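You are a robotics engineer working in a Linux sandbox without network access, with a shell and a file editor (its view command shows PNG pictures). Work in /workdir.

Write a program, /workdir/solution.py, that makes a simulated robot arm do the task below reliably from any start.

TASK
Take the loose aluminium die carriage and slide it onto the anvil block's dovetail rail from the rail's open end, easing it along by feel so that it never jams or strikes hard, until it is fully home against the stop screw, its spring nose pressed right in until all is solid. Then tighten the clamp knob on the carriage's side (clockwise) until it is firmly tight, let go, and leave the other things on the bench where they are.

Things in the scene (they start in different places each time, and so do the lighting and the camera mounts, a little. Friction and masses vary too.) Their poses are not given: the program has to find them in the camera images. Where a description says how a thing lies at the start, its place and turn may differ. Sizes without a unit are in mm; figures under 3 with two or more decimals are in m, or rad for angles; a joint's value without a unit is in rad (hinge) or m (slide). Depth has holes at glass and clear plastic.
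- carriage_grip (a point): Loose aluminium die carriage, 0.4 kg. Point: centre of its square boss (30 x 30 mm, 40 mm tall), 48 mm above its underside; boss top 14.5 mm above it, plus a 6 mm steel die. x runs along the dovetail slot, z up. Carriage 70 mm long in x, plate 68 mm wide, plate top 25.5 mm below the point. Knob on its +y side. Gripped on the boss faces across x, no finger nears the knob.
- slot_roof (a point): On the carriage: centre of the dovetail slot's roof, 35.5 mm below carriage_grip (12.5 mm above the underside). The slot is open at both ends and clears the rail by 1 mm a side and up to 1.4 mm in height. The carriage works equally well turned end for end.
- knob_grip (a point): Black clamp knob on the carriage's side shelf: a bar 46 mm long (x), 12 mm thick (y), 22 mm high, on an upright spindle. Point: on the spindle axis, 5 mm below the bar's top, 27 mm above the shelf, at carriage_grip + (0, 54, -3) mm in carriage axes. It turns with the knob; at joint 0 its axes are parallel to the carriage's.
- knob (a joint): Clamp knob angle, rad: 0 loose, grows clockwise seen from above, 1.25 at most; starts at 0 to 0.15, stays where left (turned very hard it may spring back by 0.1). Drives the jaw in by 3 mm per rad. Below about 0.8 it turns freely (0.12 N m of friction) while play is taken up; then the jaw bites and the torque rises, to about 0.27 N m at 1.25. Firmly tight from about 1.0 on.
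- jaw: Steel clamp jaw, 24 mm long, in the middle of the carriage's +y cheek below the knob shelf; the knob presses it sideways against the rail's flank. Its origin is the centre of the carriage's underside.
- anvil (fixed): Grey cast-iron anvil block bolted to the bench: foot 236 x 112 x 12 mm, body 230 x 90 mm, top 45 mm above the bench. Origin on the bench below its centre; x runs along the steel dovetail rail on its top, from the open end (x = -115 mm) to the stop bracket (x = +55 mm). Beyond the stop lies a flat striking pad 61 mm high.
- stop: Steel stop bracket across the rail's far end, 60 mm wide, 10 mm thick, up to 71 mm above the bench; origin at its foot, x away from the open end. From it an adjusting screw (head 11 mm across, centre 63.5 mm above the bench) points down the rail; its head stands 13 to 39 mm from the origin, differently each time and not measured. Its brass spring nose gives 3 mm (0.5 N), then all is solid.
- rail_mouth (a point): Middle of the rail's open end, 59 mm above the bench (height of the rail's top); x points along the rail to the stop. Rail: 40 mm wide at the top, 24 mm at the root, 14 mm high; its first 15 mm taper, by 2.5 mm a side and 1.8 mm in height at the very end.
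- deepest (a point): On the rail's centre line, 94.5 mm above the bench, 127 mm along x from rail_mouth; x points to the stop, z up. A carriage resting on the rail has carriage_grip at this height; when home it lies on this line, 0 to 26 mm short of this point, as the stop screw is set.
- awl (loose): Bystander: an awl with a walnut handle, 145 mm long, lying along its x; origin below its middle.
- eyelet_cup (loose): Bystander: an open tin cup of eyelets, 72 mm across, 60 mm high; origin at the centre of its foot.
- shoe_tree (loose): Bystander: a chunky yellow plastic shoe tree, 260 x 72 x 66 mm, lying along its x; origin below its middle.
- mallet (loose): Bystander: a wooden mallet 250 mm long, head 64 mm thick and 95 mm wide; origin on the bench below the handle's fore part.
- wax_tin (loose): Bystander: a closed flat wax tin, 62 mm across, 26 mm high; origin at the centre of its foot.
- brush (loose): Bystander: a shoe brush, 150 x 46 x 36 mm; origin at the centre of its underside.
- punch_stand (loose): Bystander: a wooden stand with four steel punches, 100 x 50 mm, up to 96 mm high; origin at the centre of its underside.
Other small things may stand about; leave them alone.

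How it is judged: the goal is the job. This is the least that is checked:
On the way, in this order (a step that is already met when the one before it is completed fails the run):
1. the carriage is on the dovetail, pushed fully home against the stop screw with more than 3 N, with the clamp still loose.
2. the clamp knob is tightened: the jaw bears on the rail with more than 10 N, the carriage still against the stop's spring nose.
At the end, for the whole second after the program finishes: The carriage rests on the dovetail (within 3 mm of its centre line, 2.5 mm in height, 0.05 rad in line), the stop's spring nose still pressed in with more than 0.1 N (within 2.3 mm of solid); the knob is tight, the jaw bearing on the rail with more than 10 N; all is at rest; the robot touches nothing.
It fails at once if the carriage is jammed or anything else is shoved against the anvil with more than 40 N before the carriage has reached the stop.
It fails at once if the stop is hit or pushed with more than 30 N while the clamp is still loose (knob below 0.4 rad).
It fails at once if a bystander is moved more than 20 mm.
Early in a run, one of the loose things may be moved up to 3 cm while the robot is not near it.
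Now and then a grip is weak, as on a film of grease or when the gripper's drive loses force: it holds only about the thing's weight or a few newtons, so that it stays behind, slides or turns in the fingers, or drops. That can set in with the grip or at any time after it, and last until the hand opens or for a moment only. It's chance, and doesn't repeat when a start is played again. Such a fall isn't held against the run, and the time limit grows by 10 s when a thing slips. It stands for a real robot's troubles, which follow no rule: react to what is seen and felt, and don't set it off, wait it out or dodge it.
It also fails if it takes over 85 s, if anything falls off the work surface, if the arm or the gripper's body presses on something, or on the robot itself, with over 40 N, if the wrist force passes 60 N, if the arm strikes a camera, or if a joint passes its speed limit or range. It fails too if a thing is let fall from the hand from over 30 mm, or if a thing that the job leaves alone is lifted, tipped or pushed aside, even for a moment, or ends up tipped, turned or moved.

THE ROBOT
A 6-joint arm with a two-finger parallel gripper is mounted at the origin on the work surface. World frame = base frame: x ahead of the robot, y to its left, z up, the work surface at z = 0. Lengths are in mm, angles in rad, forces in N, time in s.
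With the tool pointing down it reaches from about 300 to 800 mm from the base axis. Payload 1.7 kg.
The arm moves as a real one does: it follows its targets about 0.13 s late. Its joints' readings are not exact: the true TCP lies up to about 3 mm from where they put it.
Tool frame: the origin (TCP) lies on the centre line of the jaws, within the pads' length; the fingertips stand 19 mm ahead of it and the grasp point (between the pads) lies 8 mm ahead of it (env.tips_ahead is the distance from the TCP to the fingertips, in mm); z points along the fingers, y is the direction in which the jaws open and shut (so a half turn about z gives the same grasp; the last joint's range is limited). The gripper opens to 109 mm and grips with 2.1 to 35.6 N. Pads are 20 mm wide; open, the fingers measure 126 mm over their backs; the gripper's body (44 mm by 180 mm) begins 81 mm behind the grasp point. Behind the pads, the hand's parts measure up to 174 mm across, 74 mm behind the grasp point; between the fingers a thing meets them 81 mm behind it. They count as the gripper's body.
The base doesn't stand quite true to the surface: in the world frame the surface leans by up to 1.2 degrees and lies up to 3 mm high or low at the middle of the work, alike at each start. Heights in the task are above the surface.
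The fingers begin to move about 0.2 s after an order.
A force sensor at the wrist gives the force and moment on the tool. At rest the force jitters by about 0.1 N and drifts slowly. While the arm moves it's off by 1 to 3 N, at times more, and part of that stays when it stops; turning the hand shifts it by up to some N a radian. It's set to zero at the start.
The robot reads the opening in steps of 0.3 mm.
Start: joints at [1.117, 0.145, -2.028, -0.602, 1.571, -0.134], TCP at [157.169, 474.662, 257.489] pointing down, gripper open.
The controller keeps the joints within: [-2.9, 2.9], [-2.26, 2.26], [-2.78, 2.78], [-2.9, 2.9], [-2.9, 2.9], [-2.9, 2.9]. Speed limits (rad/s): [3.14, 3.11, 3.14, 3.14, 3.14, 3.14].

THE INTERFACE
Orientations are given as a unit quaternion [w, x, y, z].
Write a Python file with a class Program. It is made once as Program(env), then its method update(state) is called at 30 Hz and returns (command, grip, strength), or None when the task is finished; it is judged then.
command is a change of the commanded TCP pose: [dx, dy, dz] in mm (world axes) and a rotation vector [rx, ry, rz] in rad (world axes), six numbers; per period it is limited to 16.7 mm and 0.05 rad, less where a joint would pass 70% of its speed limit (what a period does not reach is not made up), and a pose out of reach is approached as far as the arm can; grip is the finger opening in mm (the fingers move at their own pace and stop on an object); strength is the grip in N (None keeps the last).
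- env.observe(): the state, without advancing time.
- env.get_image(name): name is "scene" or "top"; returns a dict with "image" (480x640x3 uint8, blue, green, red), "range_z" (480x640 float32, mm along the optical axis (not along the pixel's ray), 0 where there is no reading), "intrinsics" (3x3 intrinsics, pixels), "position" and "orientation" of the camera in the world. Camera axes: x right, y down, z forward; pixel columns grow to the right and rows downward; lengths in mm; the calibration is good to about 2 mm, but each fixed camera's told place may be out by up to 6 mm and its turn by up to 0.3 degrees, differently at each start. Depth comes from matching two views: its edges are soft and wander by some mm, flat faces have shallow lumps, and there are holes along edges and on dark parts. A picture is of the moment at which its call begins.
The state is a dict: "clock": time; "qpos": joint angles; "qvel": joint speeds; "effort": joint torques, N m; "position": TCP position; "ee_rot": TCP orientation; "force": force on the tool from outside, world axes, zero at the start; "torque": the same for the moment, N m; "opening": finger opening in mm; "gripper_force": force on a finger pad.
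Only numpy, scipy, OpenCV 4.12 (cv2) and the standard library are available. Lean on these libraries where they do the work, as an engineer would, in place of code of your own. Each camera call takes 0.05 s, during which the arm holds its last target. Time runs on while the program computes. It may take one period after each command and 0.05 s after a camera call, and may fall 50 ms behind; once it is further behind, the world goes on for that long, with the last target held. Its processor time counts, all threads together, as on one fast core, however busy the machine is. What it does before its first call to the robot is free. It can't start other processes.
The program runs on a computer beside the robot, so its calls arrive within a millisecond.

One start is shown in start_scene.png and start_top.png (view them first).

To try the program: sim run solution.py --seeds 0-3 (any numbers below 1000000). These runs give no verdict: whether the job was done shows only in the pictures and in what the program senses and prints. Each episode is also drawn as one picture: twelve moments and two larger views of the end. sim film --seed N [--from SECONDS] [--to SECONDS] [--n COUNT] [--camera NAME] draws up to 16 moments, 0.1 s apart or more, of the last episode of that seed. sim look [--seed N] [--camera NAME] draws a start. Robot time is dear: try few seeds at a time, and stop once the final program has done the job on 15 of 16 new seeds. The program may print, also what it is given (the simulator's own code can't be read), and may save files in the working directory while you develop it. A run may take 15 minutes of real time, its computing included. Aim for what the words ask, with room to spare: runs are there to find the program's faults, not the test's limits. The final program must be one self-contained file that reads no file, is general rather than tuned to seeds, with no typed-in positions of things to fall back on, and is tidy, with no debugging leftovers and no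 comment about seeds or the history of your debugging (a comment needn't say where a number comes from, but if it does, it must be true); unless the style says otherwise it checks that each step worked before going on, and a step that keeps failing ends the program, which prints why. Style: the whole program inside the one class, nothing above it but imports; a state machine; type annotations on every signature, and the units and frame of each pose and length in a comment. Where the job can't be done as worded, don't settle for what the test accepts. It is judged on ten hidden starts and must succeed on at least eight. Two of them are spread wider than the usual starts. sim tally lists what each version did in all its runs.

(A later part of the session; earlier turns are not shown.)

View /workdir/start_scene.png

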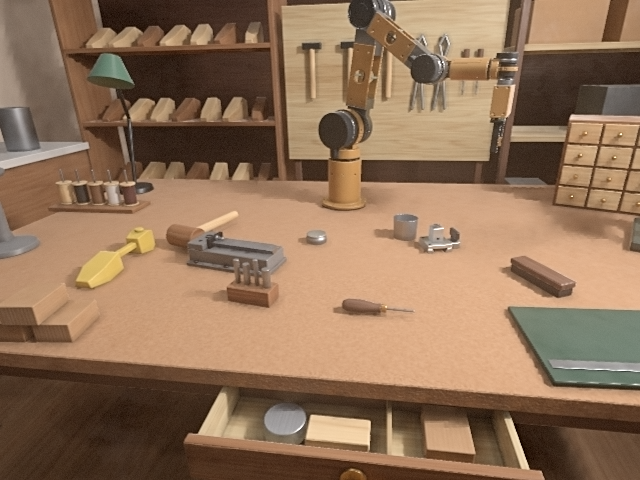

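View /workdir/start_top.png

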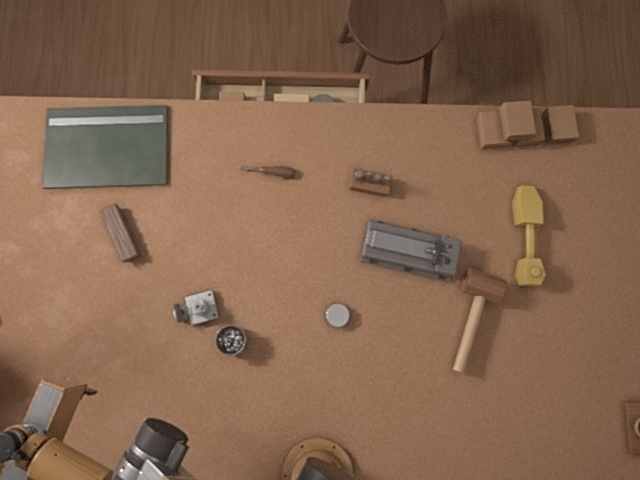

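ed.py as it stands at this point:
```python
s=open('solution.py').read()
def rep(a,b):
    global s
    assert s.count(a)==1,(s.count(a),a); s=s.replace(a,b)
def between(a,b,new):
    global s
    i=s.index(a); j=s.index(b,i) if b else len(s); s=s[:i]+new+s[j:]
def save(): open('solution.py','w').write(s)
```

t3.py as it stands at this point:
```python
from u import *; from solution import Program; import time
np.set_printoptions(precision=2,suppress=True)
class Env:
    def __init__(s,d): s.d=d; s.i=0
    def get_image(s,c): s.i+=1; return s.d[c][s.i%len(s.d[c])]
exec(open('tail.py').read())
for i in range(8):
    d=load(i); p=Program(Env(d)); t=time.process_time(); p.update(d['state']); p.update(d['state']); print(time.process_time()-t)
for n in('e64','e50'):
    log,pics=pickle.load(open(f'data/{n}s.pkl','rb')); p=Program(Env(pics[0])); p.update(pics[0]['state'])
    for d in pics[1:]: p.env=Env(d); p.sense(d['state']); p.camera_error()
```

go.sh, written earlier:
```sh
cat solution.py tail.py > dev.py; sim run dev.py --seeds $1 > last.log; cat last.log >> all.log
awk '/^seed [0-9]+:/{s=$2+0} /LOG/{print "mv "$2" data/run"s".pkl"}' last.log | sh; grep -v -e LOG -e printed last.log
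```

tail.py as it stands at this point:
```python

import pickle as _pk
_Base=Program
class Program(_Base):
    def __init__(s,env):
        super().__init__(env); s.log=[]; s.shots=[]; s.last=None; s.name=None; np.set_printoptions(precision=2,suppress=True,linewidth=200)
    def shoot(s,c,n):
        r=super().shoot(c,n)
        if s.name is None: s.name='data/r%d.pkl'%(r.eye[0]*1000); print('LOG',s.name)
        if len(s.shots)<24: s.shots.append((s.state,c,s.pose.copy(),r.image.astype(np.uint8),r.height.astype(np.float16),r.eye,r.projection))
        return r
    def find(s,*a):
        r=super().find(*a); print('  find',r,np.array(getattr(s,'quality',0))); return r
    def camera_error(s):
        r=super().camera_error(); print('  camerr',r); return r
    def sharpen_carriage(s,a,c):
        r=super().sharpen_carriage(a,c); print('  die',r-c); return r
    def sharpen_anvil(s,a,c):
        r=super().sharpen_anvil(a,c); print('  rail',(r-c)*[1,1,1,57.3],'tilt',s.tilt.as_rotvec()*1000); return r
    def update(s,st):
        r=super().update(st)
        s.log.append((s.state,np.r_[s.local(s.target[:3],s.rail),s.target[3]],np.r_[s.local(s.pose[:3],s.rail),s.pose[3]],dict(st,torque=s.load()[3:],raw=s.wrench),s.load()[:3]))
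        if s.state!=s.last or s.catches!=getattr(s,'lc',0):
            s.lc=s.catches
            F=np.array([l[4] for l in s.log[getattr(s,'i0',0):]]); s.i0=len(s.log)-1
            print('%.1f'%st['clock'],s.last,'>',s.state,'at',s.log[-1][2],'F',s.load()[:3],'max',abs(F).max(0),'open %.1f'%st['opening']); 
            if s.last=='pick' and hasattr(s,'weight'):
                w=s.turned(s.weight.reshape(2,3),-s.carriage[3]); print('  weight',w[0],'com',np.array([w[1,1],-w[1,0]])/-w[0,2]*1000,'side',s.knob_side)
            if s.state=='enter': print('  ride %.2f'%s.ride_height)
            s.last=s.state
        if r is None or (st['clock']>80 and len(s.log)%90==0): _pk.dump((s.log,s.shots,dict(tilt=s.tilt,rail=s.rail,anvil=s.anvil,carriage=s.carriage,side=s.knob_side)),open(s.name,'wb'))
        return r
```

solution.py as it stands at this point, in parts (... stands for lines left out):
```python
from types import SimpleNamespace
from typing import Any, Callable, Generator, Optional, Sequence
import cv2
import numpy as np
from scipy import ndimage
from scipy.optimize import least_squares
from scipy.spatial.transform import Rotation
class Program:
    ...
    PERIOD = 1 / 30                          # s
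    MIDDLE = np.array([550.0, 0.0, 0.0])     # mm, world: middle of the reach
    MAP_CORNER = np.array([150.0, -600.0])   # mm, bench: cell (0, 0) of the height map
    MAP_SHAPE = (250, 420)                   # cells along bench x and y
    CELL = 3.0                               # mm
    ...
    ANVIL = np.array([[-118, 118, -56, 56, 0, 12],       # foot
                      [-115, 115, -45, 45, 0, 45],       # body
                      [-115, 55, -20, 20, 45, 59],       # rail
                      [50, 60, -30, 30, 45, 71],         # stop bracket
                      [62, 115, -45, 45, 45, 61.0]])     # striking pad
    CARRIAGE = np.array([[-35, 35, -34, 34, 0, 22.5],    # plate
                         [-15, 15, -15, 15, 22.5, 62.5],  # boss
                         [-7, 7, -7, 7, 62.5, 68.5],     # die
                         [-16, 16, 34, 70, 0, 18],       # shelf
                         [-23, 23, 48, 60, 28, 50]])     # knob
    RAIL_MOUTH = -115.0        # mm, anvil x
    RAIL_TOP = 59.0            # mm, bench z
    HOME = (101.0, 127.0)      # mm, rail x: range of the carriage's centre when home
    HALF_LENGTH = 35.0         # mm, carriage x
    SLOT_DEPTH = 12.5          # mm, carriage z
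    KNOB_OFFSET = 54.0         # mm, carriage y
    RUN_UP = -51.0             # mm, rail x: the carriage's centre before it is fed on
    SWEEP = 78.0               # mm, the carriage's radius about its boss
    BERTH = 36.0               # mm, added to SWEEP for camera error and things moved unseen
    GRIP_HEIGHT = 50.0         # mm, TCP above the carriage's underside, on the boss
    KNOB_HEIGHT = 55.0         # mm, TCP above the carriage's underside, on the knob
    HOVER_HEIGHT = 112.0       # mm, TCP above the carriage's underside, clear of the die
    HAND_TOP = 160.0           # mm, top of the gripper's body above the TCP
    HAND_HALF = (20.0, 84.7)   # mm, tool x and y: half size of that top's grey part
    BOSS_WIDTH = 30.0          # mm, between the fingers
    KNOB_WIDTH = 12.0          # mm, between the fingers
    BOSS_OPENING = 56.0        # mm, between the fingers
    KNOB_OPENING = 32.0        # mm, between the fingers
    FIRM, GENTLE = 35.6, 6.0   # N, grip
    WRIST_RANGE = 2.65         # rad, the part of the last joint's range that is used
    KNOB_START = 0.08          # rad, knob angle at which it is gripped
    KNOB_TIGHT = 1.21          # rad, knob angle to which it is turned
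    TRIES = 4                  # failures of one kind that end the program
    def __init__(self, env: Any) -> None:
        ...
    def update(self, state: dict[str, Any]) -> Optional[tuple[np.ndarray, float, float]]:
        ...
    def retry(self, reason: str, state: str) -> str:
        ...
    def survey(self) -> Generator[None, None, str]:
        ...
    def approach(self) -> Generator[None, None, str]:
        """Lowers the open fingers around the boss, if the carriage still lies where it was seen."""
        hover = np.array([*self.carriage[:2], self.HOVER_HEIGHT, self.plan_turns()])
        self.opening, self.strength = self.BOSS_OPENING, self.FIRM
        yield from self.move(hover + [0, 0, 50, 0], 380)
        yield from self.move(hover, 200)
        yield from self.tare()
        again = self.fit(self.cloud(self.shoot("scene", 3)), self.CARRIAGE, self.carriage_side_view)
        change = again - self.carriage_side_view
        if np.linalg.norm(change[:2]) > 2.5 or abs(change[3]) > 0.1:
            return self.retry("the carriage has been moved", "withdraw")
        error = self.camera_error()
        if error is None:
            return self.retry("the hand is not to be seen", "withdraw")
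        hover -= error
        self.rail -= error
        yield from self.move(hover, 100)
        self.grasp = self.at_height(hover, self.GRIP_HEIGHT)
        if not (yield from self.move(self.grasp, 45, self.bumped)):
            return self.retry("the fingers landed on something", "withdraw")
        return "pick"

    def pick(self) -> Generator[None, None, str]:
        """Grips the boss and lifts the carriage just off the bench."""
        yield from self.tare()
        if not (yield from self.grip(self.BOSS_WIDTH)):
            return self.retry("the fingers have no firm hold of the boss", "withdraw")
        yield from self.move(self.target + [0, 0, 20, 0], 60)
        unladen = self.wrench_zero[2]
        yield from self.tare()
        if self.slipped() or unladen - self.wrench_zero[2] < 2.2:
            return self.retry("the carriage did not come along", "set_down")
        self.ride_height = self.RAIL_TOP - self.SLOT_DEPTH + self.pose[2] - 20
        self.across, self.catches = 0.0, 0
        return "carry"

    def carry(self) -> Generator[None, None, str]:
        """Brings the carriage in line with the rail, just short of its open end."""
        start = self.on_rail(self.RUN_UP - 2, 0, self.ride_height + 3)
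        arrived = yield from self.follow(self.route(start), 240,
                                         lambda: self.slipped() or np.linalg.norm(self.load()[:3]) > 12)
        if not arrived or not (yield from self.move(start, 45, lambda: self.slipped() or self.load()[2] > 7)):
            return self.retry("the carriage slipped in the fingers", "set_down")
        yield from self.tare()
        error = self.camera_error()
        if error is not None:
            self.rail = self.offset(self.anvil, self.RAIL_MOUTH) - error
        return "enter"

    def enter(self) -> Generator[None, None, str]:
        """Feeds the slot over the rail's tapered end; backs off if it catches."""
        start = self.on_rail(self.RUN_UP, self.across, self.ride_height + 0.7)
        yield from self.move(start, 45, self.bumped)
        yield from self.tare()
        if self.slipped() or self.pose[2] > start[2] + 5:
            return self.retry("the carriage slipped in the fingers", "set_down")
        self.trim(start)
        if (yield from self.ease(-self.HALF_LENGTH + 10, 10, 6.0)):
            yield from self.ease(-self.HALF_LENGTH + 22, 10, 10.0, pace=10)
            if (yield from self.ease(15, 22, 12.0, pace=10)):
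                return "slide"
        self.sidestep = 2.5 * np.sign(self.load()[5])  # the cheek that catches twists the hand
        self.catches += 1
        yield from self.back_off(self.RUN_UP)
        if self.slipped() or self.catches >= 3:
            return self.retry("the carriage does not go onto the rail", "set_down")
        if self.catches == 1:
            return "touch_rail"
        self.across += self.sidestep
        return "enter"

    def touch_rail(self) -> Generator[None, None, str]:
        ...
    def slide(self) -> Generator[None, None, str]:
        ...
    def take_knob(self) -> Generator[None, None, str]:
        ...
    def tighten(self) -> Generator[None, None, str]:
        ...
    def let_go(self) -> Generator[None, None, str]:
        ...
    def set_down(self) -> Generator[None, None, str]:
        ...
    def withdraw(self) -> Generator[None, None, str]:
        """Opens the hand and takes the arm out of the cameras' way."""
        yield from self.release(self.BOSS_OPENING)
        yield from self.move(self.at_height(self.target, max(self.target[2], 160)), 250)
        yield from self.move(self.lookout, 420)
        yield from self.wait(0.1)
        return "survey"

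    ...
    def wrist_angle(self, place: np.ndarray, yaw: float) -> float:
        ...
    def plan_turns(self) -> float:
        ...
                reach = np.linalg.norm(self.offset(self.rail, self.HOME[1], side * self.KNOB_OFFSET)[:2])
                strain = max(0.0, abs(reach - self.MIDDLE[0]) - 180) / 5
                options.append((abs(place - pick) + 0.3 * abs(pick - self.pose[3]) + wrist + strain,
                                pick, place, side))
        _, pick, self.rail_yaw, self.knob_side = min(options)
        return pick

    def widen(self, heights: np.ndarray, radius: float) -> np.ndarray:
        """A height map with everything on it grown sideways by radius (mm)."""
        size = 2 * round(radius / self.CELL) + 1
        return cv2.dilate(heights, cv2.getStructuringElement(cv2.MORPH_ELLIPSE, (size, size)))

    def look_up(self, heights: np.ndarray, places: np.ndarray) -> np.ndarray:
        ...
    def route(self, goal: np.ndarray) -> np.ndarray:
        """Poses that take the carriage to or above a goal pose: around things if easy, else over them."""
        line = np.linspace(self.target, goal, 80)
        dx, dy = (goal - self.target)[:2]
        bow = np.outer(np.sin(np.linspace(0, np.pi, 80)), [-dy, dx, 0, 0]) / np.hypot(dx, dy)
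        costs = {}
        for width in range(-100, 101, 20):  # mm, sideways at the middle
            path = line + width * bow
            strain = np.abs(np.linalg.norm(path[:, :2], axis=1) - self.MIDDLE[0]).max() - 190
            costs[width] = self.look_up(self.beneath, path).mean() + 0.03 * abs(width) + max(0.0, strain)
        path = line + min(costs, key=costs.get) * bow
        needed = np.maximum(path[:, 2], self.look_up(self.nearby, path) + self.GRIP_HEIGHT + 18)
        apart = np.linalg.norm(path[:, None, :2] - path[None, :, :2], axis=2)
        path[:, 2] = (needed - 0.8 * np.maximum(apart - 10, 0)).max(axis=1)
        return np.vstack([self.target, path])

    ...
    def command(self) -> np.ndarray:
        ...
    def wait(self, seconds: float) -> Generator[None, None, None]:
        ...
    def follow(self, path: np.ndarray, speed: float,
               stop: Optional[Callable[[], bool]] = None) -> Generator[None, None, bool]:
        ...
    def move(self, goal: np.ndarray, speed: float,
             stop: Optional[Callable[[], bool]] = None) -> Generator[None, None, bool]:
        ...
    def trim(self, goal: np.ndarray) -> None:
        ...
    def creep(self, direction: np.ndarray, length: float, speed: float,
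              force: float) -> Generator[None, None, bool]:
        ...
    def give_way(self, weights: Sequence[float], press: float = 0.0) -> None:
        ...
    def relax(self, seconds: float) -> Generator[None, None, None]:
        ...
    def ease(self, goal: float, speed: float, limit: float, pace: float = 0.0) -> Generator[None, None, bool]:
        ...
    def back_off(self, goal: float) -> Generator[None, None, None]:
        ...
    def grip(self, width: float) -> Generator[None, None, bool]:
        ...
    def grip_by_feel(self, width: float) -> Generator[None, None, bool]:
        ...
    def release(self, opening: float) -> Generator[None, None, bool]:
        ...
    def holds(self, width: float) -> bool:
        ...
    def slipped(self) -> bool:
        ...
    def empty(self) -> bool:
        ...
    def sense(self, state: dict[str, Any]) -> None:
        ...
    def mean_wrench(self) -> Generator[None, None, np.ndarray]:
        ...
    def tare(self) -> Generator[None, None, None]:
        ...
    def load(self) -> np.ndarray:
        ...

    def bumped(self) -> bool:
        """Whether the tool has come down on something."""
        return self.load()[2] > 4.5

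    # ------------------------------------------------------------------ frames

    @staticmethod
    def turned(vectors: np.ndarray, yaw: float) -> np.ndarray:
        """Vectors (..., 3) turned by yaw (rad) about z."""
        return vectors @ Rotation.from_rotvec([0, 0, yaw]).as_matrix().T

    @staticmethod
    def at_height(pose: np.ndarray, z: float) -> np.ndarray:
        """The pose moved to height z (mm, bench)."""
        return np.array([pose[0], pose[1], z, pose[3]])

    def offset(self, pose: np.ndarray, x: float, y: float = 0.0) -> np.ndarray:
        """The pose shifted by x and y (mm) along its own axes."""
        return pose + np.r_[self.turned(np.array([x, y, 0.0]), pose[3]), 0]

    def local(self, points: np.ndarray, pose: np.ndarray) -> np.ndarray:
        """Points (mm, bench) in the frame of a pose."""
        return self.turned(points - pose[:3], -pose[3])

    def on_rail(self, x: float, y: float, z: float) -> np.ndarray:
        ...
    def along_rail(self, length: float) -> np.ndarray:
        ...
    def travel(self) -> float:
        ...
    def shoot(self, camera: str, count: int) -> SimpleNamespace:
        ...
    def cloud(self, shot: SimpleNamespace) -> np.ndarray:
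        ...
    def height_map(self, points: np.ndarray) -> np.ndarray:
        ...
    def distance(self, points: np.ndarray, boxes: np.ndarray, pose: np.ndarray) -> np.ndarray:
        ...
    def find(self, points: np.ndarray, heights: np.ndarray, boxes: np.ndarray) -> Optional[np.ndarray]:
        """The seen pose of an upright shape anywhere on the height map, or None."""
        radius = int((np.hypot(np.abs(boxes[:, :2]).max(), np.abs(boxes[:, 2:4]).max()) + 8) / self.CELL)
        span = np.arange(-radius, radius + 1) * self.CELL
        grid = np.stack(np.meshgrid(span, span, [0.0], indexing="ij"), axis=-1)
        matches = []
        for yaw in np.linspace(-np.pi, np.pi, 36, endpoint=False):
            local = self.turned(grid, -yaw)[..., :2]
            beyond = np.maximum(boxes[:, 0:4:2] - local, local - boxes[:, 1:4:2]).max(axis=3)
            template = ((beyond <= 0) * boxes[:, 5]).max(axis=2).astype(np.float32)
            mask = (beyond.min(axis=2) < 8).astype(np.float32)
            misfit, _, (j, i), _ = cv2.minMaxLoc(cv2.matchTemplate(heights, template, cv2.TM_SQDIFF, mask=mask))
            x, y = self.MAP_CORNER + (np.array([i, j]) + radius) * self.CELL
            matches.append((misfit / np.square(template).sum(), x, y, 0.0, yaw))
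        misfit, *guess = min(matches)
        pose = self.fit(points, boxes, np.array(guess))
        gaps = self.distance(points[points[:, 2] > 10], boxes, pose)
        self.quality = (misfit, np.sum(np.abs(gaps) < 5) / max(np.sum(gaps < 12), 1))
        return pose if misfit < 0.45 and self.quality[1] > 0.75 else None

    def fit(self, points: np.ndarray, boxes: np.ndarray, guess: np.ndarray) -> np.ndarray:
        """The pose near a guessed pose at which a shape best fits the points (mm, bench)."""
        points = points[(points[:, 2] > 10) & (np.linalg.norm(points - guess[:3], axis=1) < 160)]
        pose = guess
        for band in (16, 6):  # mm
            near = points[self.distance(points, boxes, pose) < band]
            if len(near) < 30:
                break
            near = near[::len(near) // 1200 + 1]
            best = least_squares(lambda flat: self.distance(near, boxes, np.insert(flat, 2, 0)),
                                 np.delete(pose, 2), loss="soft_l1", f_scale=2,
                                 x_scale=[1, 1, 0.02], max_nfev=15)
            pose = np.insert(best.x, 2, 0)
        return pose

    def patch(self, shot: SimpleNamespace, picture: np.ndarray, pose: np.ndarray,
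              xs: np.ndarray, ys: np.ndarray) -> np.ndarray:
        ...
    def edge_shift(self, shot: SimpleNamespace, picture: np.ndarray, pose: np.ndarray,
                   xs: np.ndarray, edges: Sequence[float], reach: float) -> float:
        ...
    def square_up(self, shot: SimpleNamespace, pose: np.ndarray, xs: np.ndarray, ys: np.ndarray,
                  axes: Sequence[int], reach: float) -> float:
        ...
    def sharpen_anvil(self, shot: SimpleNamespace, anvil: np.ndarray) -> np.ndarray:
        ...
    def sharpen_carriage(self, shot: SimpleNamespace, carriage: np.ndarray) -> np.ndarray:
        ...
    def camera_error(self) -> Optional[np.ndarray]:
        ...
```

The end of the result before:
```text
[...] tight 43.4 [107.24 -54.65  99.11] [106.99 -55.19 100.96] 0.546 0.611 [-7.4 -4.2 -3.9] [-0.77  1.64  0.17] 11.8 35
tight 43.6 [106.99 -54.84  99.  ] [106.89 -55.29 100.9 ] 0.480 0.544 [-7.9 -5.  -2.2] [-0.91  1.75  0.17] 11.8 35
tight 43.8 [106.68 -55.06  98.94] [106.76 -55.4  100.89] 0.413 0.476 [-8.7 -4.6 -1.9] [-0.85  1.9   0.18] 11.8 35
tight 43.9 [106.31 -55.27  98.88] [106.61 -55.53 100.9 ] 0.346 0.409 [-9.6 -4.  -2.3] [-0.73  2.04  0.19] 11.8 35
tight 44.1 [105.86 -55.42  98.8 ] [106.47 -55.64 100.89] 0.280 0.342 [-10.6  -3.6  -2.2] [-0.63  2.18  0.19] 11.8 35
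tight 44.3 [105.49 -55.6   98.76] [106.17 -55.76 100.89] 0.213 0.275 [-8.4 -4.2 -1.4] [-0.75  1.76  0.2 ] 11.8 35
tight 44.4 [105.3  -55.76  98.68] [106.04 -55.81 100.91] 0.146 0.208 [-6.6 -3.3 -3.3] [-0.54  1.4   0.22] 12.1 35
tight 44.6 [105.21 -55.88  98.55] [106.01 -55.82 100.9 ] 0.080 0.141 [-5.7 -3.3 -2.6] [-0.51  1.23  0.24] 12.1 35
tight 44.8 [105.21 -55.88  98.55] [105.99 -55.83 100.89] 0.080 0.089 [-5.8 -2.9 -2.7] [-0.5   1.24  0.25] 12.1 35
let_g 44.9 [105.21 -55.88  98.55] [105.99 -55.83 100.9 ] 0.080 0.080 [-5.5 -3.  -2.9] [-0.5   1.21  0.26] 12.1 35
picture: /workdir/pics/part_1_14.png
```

```bash
cd /workdir; cat > e3.py <<'E'
from ed import *
rep('''        bow = np.outer(np.sin(np.linspace(0, np.pi, 80)), [-dy, dx, 0, 0]) / np.hypot(dx, dy)
''','''        bow = np.outer(np.sin(np.linspace(0, np.pi, 80)), [-dy, dx, 0, 0])
''')
rep("for width in range(-100, 101, 20):  # mm, sideways at the middle","for width in np.linspace(-0.2, 0.2, 9):  # sideways at the middle, as a share of the length")
rep("0.03 * abs(width)","20 * abs(width)")
rep('''        path[:, 2] = (needed - 0.8 * np.maximum(apart - 10, 0)).max(axis=1)
''','''        ramped = (needed - 0.8 * np.maximum(apart - 15, 0)).max(axis=1)
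        path[:, 2] = ndimage.gaussian_filter1d(ramped, 10 / max(apart[0, 1], 0.5), mode="nearest")
''')
rep("return np.vstack([self.target, path])","return path")
between("        arrived = yield from self.follow(self.route","        error = self.camera_error()\n        if error is not None",'''        route = self.route(start)
        yield from self.move(route[0], 150)
        arrived = yield from self.follow(route, 260, lambda: self.slipped() or np.linalg.norm(self.load()[:3]) > 12)
        if not arrived or not (yield from self.move(start, 45, lambda: self.slipped() or self.load()[2] > 7)):
            return self.retry("the carriage slipped in the fingers", "set_down")
        yield from self.tare()
        if self.sag() > 4.5:
            return self.retry("the carriage slipped in the fingers", "set_down")
''')
rep('''        yield from self.move(hover + [0, 0, 50, 0], 380)
        yield from self.move(hover, 200)
''','''        yield from self.follow(self.swoop(self.target, hover), 450)
''')
rep('''        yield from self.move(self.at_height(self.target, max(self.target[2], 160)), 250)
        yield from self.move(self.lookout, 420)
''','''        yield from self.move(self.at_height(self.target, max(self.target[2] + 30, 125)), 250)
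        wrist = self.wrist_angle(self.lookout, self.target[3])
        self.lookout[3] = self.target[3] + wrist - np.clip(wrist, -2, 2)  # no more turning than needed
        yield from self.follow(self.swoop(self.lookout, self.target)[::-1], 450)
''')
rep('''    def widen(''','''    @staticmethod
    def swoop(high: np.ndarray, low: np.ndarray) -> np.ndarray:
        """Poses from a high pose to a low one that lose their height late."""
        path = np.linspace(high, low, 40)
        path[:, 2] = high[2] + (low[2] - high[2]) * np.linspace(0, 1, 40) ** 3
        return path

    def widen(''')
rep('''            return self.retry("the fingers have no firm hold of the boss", "withdraw")
''','''            on_boss = abs(self.sensed["opening"] - self.BOSS_WIDTH) < 2
            yield from self.release(self.BOSS_OPENING)
            return self.retry("the fingers have no firm hold of the boss", "pick" if on_boss else "withdraw")
''')
rep('''        if self.slipped() or unladen - self.wrench_zero[2] < 2.2:
            return self.retry("the carriage did not come along", "set_down")
''','''        if unladen - self.wrench_zero[2] < 2.2:
            return self.retry("the carriage stayed on the bench", "withdraw")
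        if self.slipped():
            return self.retry("the carriage slipped in the fingers", "set_down")
''')
between("            best = least_squares(","        return pose\n\n    def patch",'''            pose = least_squares(lambda trial: self.distance(near, boxes, trial), pose,
                                 loss="soft_l1", f_scale=2, x_scale=[1, 1, 1, 0.02], max_nfev=15).x
''')
rep("        pose = self.fit(points, boxes, np.array(guess))\n","        pose = self.fit(points, boxes, np.array(guess))\n")
between("        self.quality =","    def fit(",'''        explained = np.sum(np.abs(gaps) < 5) / max(np.sum(gaps < 12), 1)
        return self.at_height(pose, 0) if misfit < 0.45 and explained > 0.7 else None

''')
rep('''    def camera_error(''','''    def sag(self) -> float:
        """How much lower (mm) the carriage is seen to hang, in line with the rail, than it was gripped."""
        expected = self.carriage_side_view + self.pose - self.grasp
        return expected[2] - self.fit(self.cloud(self.shoot("scene", 3)), self.CARRIAGE, expected)[2]

    def camera_error(''')
rep('''        yield from self.move(self.target + [0, 0, 20, 0], 60)
''','''        self.grasp = self.pose.copy()
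        yield from self.move(self.target + [0, 0, 20, 0], 60)
''')
rep("+ self.pose[2] - 20","+ self.grasp[2]")
rep("self.ride_height + 0.7)","self.ride_height + 0.9)")
save()
s=open('tail.py').read()
s=s.replace("    def camera_error(s):","    def sag(s):\n        r=super().sag(); print('  sag %.1f'%r); return r\n    def camera_error(s):").replace(",np.array(getattr(s,'quality',0))","")
open('tail.py','w').write(s)
E
python3 e3.py; python3 t3.py | grep -e find -e die | head -12; sh go.sh 14-21 | grep -v -e 'None >' -e 'survey >' -e ' die ' -e '  rail ' -e find -e camerr -e drawn -e 'let_go >'
```

```text
  find [ 630.33 -216.08    0.     -1.87]
  find [544.62 405.51   0.    -2.83]
  die [ 2.71 -1.32  0.   -0.04]
  find [ 644.56 -130.83    0.     -1.29]
  find [579.37 265.39   0.    -1.58]
  die [-0.7  -2.2   0.   -0.08]
  find [ 509.48 -206.53    0.     -1.82]
  find [585.94 240.55   0.    -2.09]
  die [-1.57 -0.88  0.    0.05]
  find [462.49 -38.27   0.    -1.53]
  find [488.48 306.32   0.     0.51]
  die [-0.84 -3.62  0.    0.  ]
seed 14: ran (37.38 s, 1.15 s of it while the program computed)
  peaks (forces smoothed over 0.04 s; joint_speed as a share of its limit): {'wrist_N': 12.98, 'joint_speed': 0.41}
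    6.6 approach > pick at [-156.66  -16.43   50.94    1.14] F [-0.02  0.06  0.06] max [1.9  1.1  1.08] open 56.0
    8.7 pick > carry at [-157.2   -15.     71.44    1.14] F [ 0.02 -0.09  0.03] max [1.06 4.45 6.31] open 29.8
      sag -0.5
    11.8 carry > enter at [-54.03   1.24 101.24   0.22] F [-0.01 -0.    0.  ] max [1.18 0.75 1.21] open 29.8
      ride 97.29
    17.9 enter > slide at [12.25 -0.5  98.28  0.22] F [-0.46 -1.71 -1.07] max [0.85 2.64 1.79] open 29.8
    23.9 slide > take_knob at [103.18  -0.89  98.09   0.22] F [-10.8   -6.45   8.55] max [10.86  6.54  8.72] open 29.8
    28.8 take_knob > tighten at [102.84  53.32 103.03   1.71] F [ 0.01  0.41 -0.11] max [10.82  6.55  8.71] open 31.9
    Knob tightened to 1.20 rad with 0.26 N m.
    34.5 tighten > let_go at [104.05  54.19 101.3    0.59] F [-8.95  4.12  1.  ] max [10.89  5.31  2.68] open 11.8
seed 15: ran (40.53 s, 0.82 s of it while the program computed)
  peaks (forces smoothed over 0.04 s; joint_speed as a share of its limit): {'wrist_N': 12.41, 'joint_speed': 0.44}
    7.7 approach > pick at [ -19.23 -220.72   51.     -1.79] F [ 0.16 -0.21  0.04] max [1.65 1.32 1.12] open 56.0
    9.8 pick > carry at [ -20.28 -219.21   71.48   -1.79] F [-0.1   0.12  0.02] max [0.42 0.54 4.67] open 29.8
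      sag 0.5
    13.2 carry > enter at [-54.4   -0.33 101.46  -0.27] F [0.08 0.04 0.04] max [1.63 1.7  1.3 ] open 29.8
      ride 97.44
    19.3 enter > slide at [12.59  0.06 98.67 -0.27] F [-0.12 -0.07  1.28] max [0.66 0.42 1.58] open 29.8
    27.3 slide > take_knob at [115.95  -0.13  99.16  -0.27] F [-10.55   0.38   1.19] max [10.68  0.47  1.67] open 29.8
    32.2 take_knob > tighten at [115.53 -54.13 103.03   1.22] F [-0.18  0.17  0.06] max [10.67  0.87  4.63] open 31.9
    Knob tightened to 1.21 rad with 0.23 N m.
    37.7 tighten > let_go at [115.77 -56.09 101.24   0.09] F [-7.83 -1.56  1.24] max [11.67  5.5   9.76] open 12.1
seed 16: ran (40.75 s, 0.97 s of it while the program computed)
  peaks (forces smoothed over 0.04 s; joint_speed as a share of its limit): {'wrist_N': 12.41, 'joint_speed': 0.42}
    Trying again at 3.0 s: the carriage has been moved.
    3.0 approach > withdraw at [-191.01  -99.87  114.22   -0.02] F [ 0.   -0.06  0.08] max [1.81 1.02 1.23] open 56.0
    5.3 withdraw > survey at [-315.7  -363.86  262.4    -0.02] F [ 0.05 -0.7  -0.21] max [1.33 1.32 1.07] open 56.0
    10.7 approach > pick at [-172.3  -105.82   50.97   -0.02] F [-0.11  0.08  0.04] max [1.39 1.12 1.34] open 56.0
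    12.8 pick > carry at [-173.15 -104.73   71.2    -0.02] F [0.12 0.07 0.03] max [3.19 3.07 6.52] open 29.8
      sag 0.9
    15.5 carry > enter at [-54.72   0.29 101.24  -0.09] F [0.05 0.02 0.05] max [1.16 1.32 1.82] open 29.8
      ride 97.37
    21.6 enter > slide at [12.69 -0.   98.37 -0.09] F [ 0.21 -0.32 -0.23] max [0.5  0.37 0.41] open 29.8
    27.7 slide > take_knob at [104.82  -0.03  98.47  -0.09] F [-10.87   1.24  -0.68] max [10.94  1.34  0.76] open 29.8
    32.5 take_knob > tighten at [104.49  54.07 103.02   1.4 ] F [-0.23 -0.27  0.05] max [10.88  1.36  6.18] open 31.9
    Knob tightened to 1.21 rad with 0.26 N m.
    37.9 tighten > let_go at [105.16  54.4  101.31   0.27] F [-7.97  6.89 -1.15] max [11.5   7.07  6.32] open 11.8
seed 17: ran (102.38 s, 2.37 s of it while the program computed)
  peaks (forces smoothed over 0.04 s; joint_speed as a share of its limit): {'wrist_N': 8.89, 'joint_speed': 0.42}
    5.8 approach > pick at [495.45 235.08  50.95   0.53] F [0.08 0.06 0.02] max [1.6  1.78 1.44] open 56.0
    8.0 pick > carry at [496.25 233.47  71.45   0.53] F [0.01 0.04 0.17] max [5.62 3.54 6.01] open 29.8
      sag 7.4
    Trying again at 13.8 s: the carriage slipped in the fingers.
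    13.8 carry > set_down at [-53.19  -0.02 101.32  -0.08] F [ 0.02  0.02 -0.06] max [1.47 1.31 2.24] open 29.8
    19.9 set_down > withdraw at [ 26.67 177.1   61.12  -0.07] F [0.41 2.35 7.28] max [0.83 2.35 7.28] open 29.8
    23.7 withdraw > survey at [677.48 547.68 260.45  -0.07] F [ 0.06 -0.12  4.51] max [ 1.56  4.12 14.76] open 56.0
    30.2 approach > pick at [ 26.64 177.04  50.97  -0.08] F [0.02 0.23 0.08] max [1.27 1.31 6.67] open 56.0
    32.4 pick > carry at [ 26.56 175.56  71.25  -0.08] F [-0.03  0.12 -0.11] max [5.21 1.17 6.3 ] open 29.8
      sag 1.1
    35.9 carry > enter at [-51.54  -0.21 101.32  -0.07] F [-0.02  0.06  0.04] max [0.8  1.2  1.12] open 29.8
      ride 97.38
    38.9 enter > enter at [-32.86   0.12  99.01  -0.08] F [-6.17 -0.47 -0.88] max [6.17 0.47 0.88] open 29.8
      ride 97.38
    40.0 enter > touch_rail at [-50.83  -0.14  98.74  -0.08] F [ 0.01 -0.08 -0.15] max [6.58 0.75 1.11] open 29.8
    Trying again at 43.0 s: the carriage slipped in the fingers.
    43.0 touch_rail > set_down at [ 20.97   1.61 123.91  -0.08] F [ 0.04 -0.13 -0.6 ] max [1.36 2.18 6.19] open 29.8
    48.6 set_down > withdraw at [ 28.09 176.44  50.88  -0.08] F [0.68 0.83 3.93] max [0.95 2.55 6.74] open 30.1
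    52.5 withdraw > survey at [680.77 546.39 260.49  -0.07] F [0.06 0.26 4.69] max [1.38 1.18 5.9 ] open 56.0
    59.0 approach > pick at [ 25.3  177.36  50.97  -0.07] F [ 0.16  0.   -0.11] max [1.5  1.57 5.98] open 56.0
    61.2 pick > carry at [ 25.22 175.89  71.24  -0.07] F [ 0.08  0.07 -0.03] max [5.3  1.18 5.71] open 29.8
      sag 0.7
    64.7 carry > enter at [-51.44  -0.31 101.33  -0.07] F [-0.04  0.07  0.  ] max [1.06 1.44 1.25] open 29.8
      ride 97.38
    67.7 enter > enter at [-32.86   0.13  98.99  -0.08] F [-6.42 -0.53 -0.82] max [6.42 0.53 0.82] open 29.8
      ride 97.38
    68.8 enter > touch_rail at [-50.88  -0.12  98.73  -0.08] F [-0.07 -0.03 -0.12] max [6.69 0.65 0.85] open 29.8
    Trying again at 71.8 s: the carriage slipped in the fingers.
    71.8 touch_rail > set_down at [ 21.03   1.58 123.93  -0.08] F [-0.01  0.25 -0.71] max [1.38 2.51 6.42] open 29.8
    77.4 set_down > withdraw at [ 26.87 176.66  50.87  -0.08] F [0.34 0.84 4.06] max [0.92 2.92 7.29] open 30.1
    81.3 withdraw > survey at [680.7  546.24 260.49  -0.07] F [0.42 0.27 4.68] max [1.3  1.39 6.29] open 56.0
    87.9 approach > pick at [ 23.94 177.65  50.96  -0.07] F [-0.5   0.06  0.08] max [1.67 1.28 6.1 ] open 56.0
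    90.1 pick > carry at [ 24.   176.52  70.74  -0.07] F [-0.08  0.06  0.01] max [4.94 1.28 5.74] open 29.8
      sag 1.7
    93.7 carry > enter at [-51.47  -0.26 101.31  -0.07] F [-0.    0.08  0.01] max [0.9  1.19 0.99] open 29.8
      ride 97.38
    96.8 enter > enter at [-32.88   0.12  98.99  -0.08] F [-6.28 -0.59 -0.86] max [6.28 0.59 0.86] open 29.8
      ride 97.38
    97.9 enter > touch_rail at [-50.88  -0.13  98.72  -0.08] F [-0.18 -0.05 -0.15] max [6.54 0.64 0.99] open 29.8
    Giving up: the carriage slipped in the fingers (4 times).
    101.0 touch_rail > failed at [ 21.6    1.44 123.95  -0.07] F [ 0.16  0.39 -0.9 ] max [1.43 2.56 6.27] open 29.8
seed 18: ran (56.79 s, 1.04 s of it while the program computed)
  peaks (forces smoothed over 0.04 s; joint_speed as a share of its limit): {'wrist_N': 13.38, 'joint_speed': 0.42}
    Trying again at 3.5 s: the carriage has been moved.
    3.5 approach > withdraw at [-411.98   -4.91  114.18    1.47] F [-0.07  0.05 -0.14] max [1.4  1.37 1.57] open 56.0
    6.1 withdraw > survey at [-433.39 -501.76  260.03    1.47] F [ 0.06 -0.44 -0.12] max [0.89 1.17 1.1 ] open 56.0
    11.8 approach > pick at [-440.21   -9.37   50.74    1.46] F [-0.17 -0.06 -0.09] max [1.16 1.36 1.7 ] open 56.0
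    13.9 pick > carry at [-441.07   -8.23   71.62    1.46] F [ 0.03  0.   -0.03] max [0.69 1.71 4.74] open 29.8
      sag -0.8
    18.1 carry > enter at [-59.03   2.36 101.17  -0.25] F [ 0.   -0.01  0.03] max [1.65 1.85 2.15] open 29.8
      ride 97.27
    23.0 enter > enter at [-21.4    1.09  98.88  -0.25] F [-12.01   2.46   2.44] max [12.01  4.84  2.44] open 29.8
      ride 97.27
    24.7 enter > touch_rail at [-51.64   1.48  98.44  -0.25] F [0.2  0.04 0.01] max [12.97  5.17  2.55] open 29.8
    29.8 touch_rail > enter at [-46.26   0.09 121.91  -0.25] F [-0.27 -0.21 -0.2 ] max [1.35 1.29 6.09] open 29.8
      ride 99.62
    36.4 enter > slide at [ 12.38   0.8  100.44  -0.25] F [-3.11  0.34 -0.12] max [5.73 3.28 1.97] open 29.8
    43.5 slide > take_knob at [103.08   1.51 100.58  -0.25] F [-10.76  -0.4    1.01] max [10.77  7.79  8.97] open 29.8
    48.3 take_knob > tighten at [103.01 -52.52 103.02   1.24] F [ 0.37 -0.02 -0.04] max [10.78  1.05  4.9 ] open 31.9
    Knob tightened to 1.21 rad with 0.23 N m.
    54.0 tighten > let_go at [103.01 -55.44 101.23   0.12] F [-7.5  -3.57 -3.34] max [11.35 11.69  7.94] open 12.1
seed 19: ran (38.24 s, 0.78 s of it while the program computed)
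  peaks (forces smoothed over 0.04 s; joint_speed as a share of its limit): {'wrist_N': 12.63, 'joint_speed': 0.41}
    5.9 approach > pick at [-128.3  -121.73   50.98    0.77] F [ 0.19 -0.38 -0.05] max [1.24 1.36 1.14] open 56.0
    8.0 pick > carry at [-129.52 -120.35   71.46    0.77] F [-0.14 -0.22  0.  ] max [1.26 0.69 6.33] open 29.8
      sag -1.0
    11.1 carry > enter at [-54.68   0.71 101.29  -0.26] F [0.03 0.05 0.13] max [0.94 1.51 1.58] open 29.8
      ride 97.38
    17.1 enter > slide at [11.99  0.01 98.42 -0.26] F [ 0.07 -0.23  0.05] max [0.53 0.6  0.51] open 29.8
    25.1 slide > take_knob at [117.35  -0.81  98.5   -0.25] F [-11.01   0.48  -1.16] max [11.09  2.38  1.89] open 29.8
    29.9 take_knob > tighten at [116.95 -54.81 103.     1.23] F [ 0.02  0.01 -0.17] max [11.04  0.69  5.92] open 31.9
    Knob tightened to 1.21 rad with 0.26 N m.
    35.4 tighten > let_go at [116.89 -56.78 101.24   0.11] F [-5.8  -1.44  0.11] max [10.74  5.28  7.52] open 11.8
seed 20: ran (43.31 s, 1.12 s of it while the program computed)
  peaks (forces smoothed over 0.04 s; joint_speed as a share of its limit): {'wrist_N': 12.18, 'joint_speed': 0.43}
    Trying again at 4.4 s: the carriage has been moved.
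    4.4 approach > withdraw at [-115.71   36.46  113.44   -1.26] F [-0.04 -0.07  0.13] max [2.15 2.15 1.13] open 56.0
    6.8 withdraw > survey at [-353.16 -302.96  263.7    -0.87] F [-0.61 -0.25  0.01] max [1.29 1.05 1.63] open 56.0
    12.5 approach > pick at [-91.92  34.12  50.95  -1.26] F [-0.07 -0.28 -0.5 ] max [1.42 1.14 1.32] open 56.0
    14.6 pick > carry at [-92.29  35.86  71.48  -1.26] F [ 0.06 -0.07 -0.04] max [0.59 0.52 6.13] open 29.8
      sag 1.2
    18.1 carry > enter at [-54.1    0.48 101.29   0.02] F [-0.07  0.03  0.04] max [1.57 0.88 1.29] open 29.8
      ride 97.39
    24.4 enter > slide at [12.68  0.84 97.84  0.02] F [-0.13 -0.09 -0.54] max [1.69 4.37 3.44] open 29.8
    30.2 slide > take_knob at [102.25   0.43  97.49   0.02] F [-10.81   0.56   0.04] max [10.91  2.38  1.87] open 29.8
    35.0 take_knob > tighten at [101.96 -53.47 102.99   1.51] F [ 0.18 -0.03  0.12] max [10.87  2.03  5.48] open 31.9
    Knob tightened to 1.21 rad with 0.27 N m.
    40.5 tighten > let_go at [102.1  -55.9  101.23   0.38] F [-6.27 -1.55  0.87] max [12.33  4.6   7.36] open 12.1
seed 21: ran (39.87 s, 1.3 s of it while the program computed)
  peaks (forces smoothed over 0.04 s; joint_speed as a share of its limit): {'wrist_N': 12.51, 'joint_speed': 0.42}
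    6.7 approach > pick at [-200.46  -56.37   50.82    1.49] F [ 0.02  0.12 -0.1 ] max [1.06 1.38 1.4 ] open 56.0
    8.8 pick > carry at [-201.6   -55.31   71.41    1.49] F [ 0.08 -0.11 -0.11] max [3.45 4.57 5.85] open 29.8
      sag 0.1
    12.3 carry > enter at [-53.96   0.75 101.2   -0.24] F [ 0.12 -0.03 -0.04] max [1.31 1.18 0.97] open 29.8
      ride 97.31
    18.4 enter > slide at [12.    0.03 98.35 -0.24] F [ 0.26 -0.01 -0.09] max [0.39 0.44 0.42] open 29.8
    26.6 slide > take_knob at [118.34  -0.03  98.61  -0.24] F [-10.69  -0.44   1.23] max [10.8   0.97  1.67] open 29.8
    31.4 take_knob > tighten at [117.93  54.   103.03   1.25] F [-0.06 -0.18 -0.06] max [10.8   0.83  5.41] open 31.9
    Knob tightened to 1.21 rad with 0.27 N m.
    37.0 tighten > let_go at [118.8   54.83 101.27   0.12] F [-8.66  2.72  1.61] max [11.27  7.09  5.98] open 11.8
8 run
```

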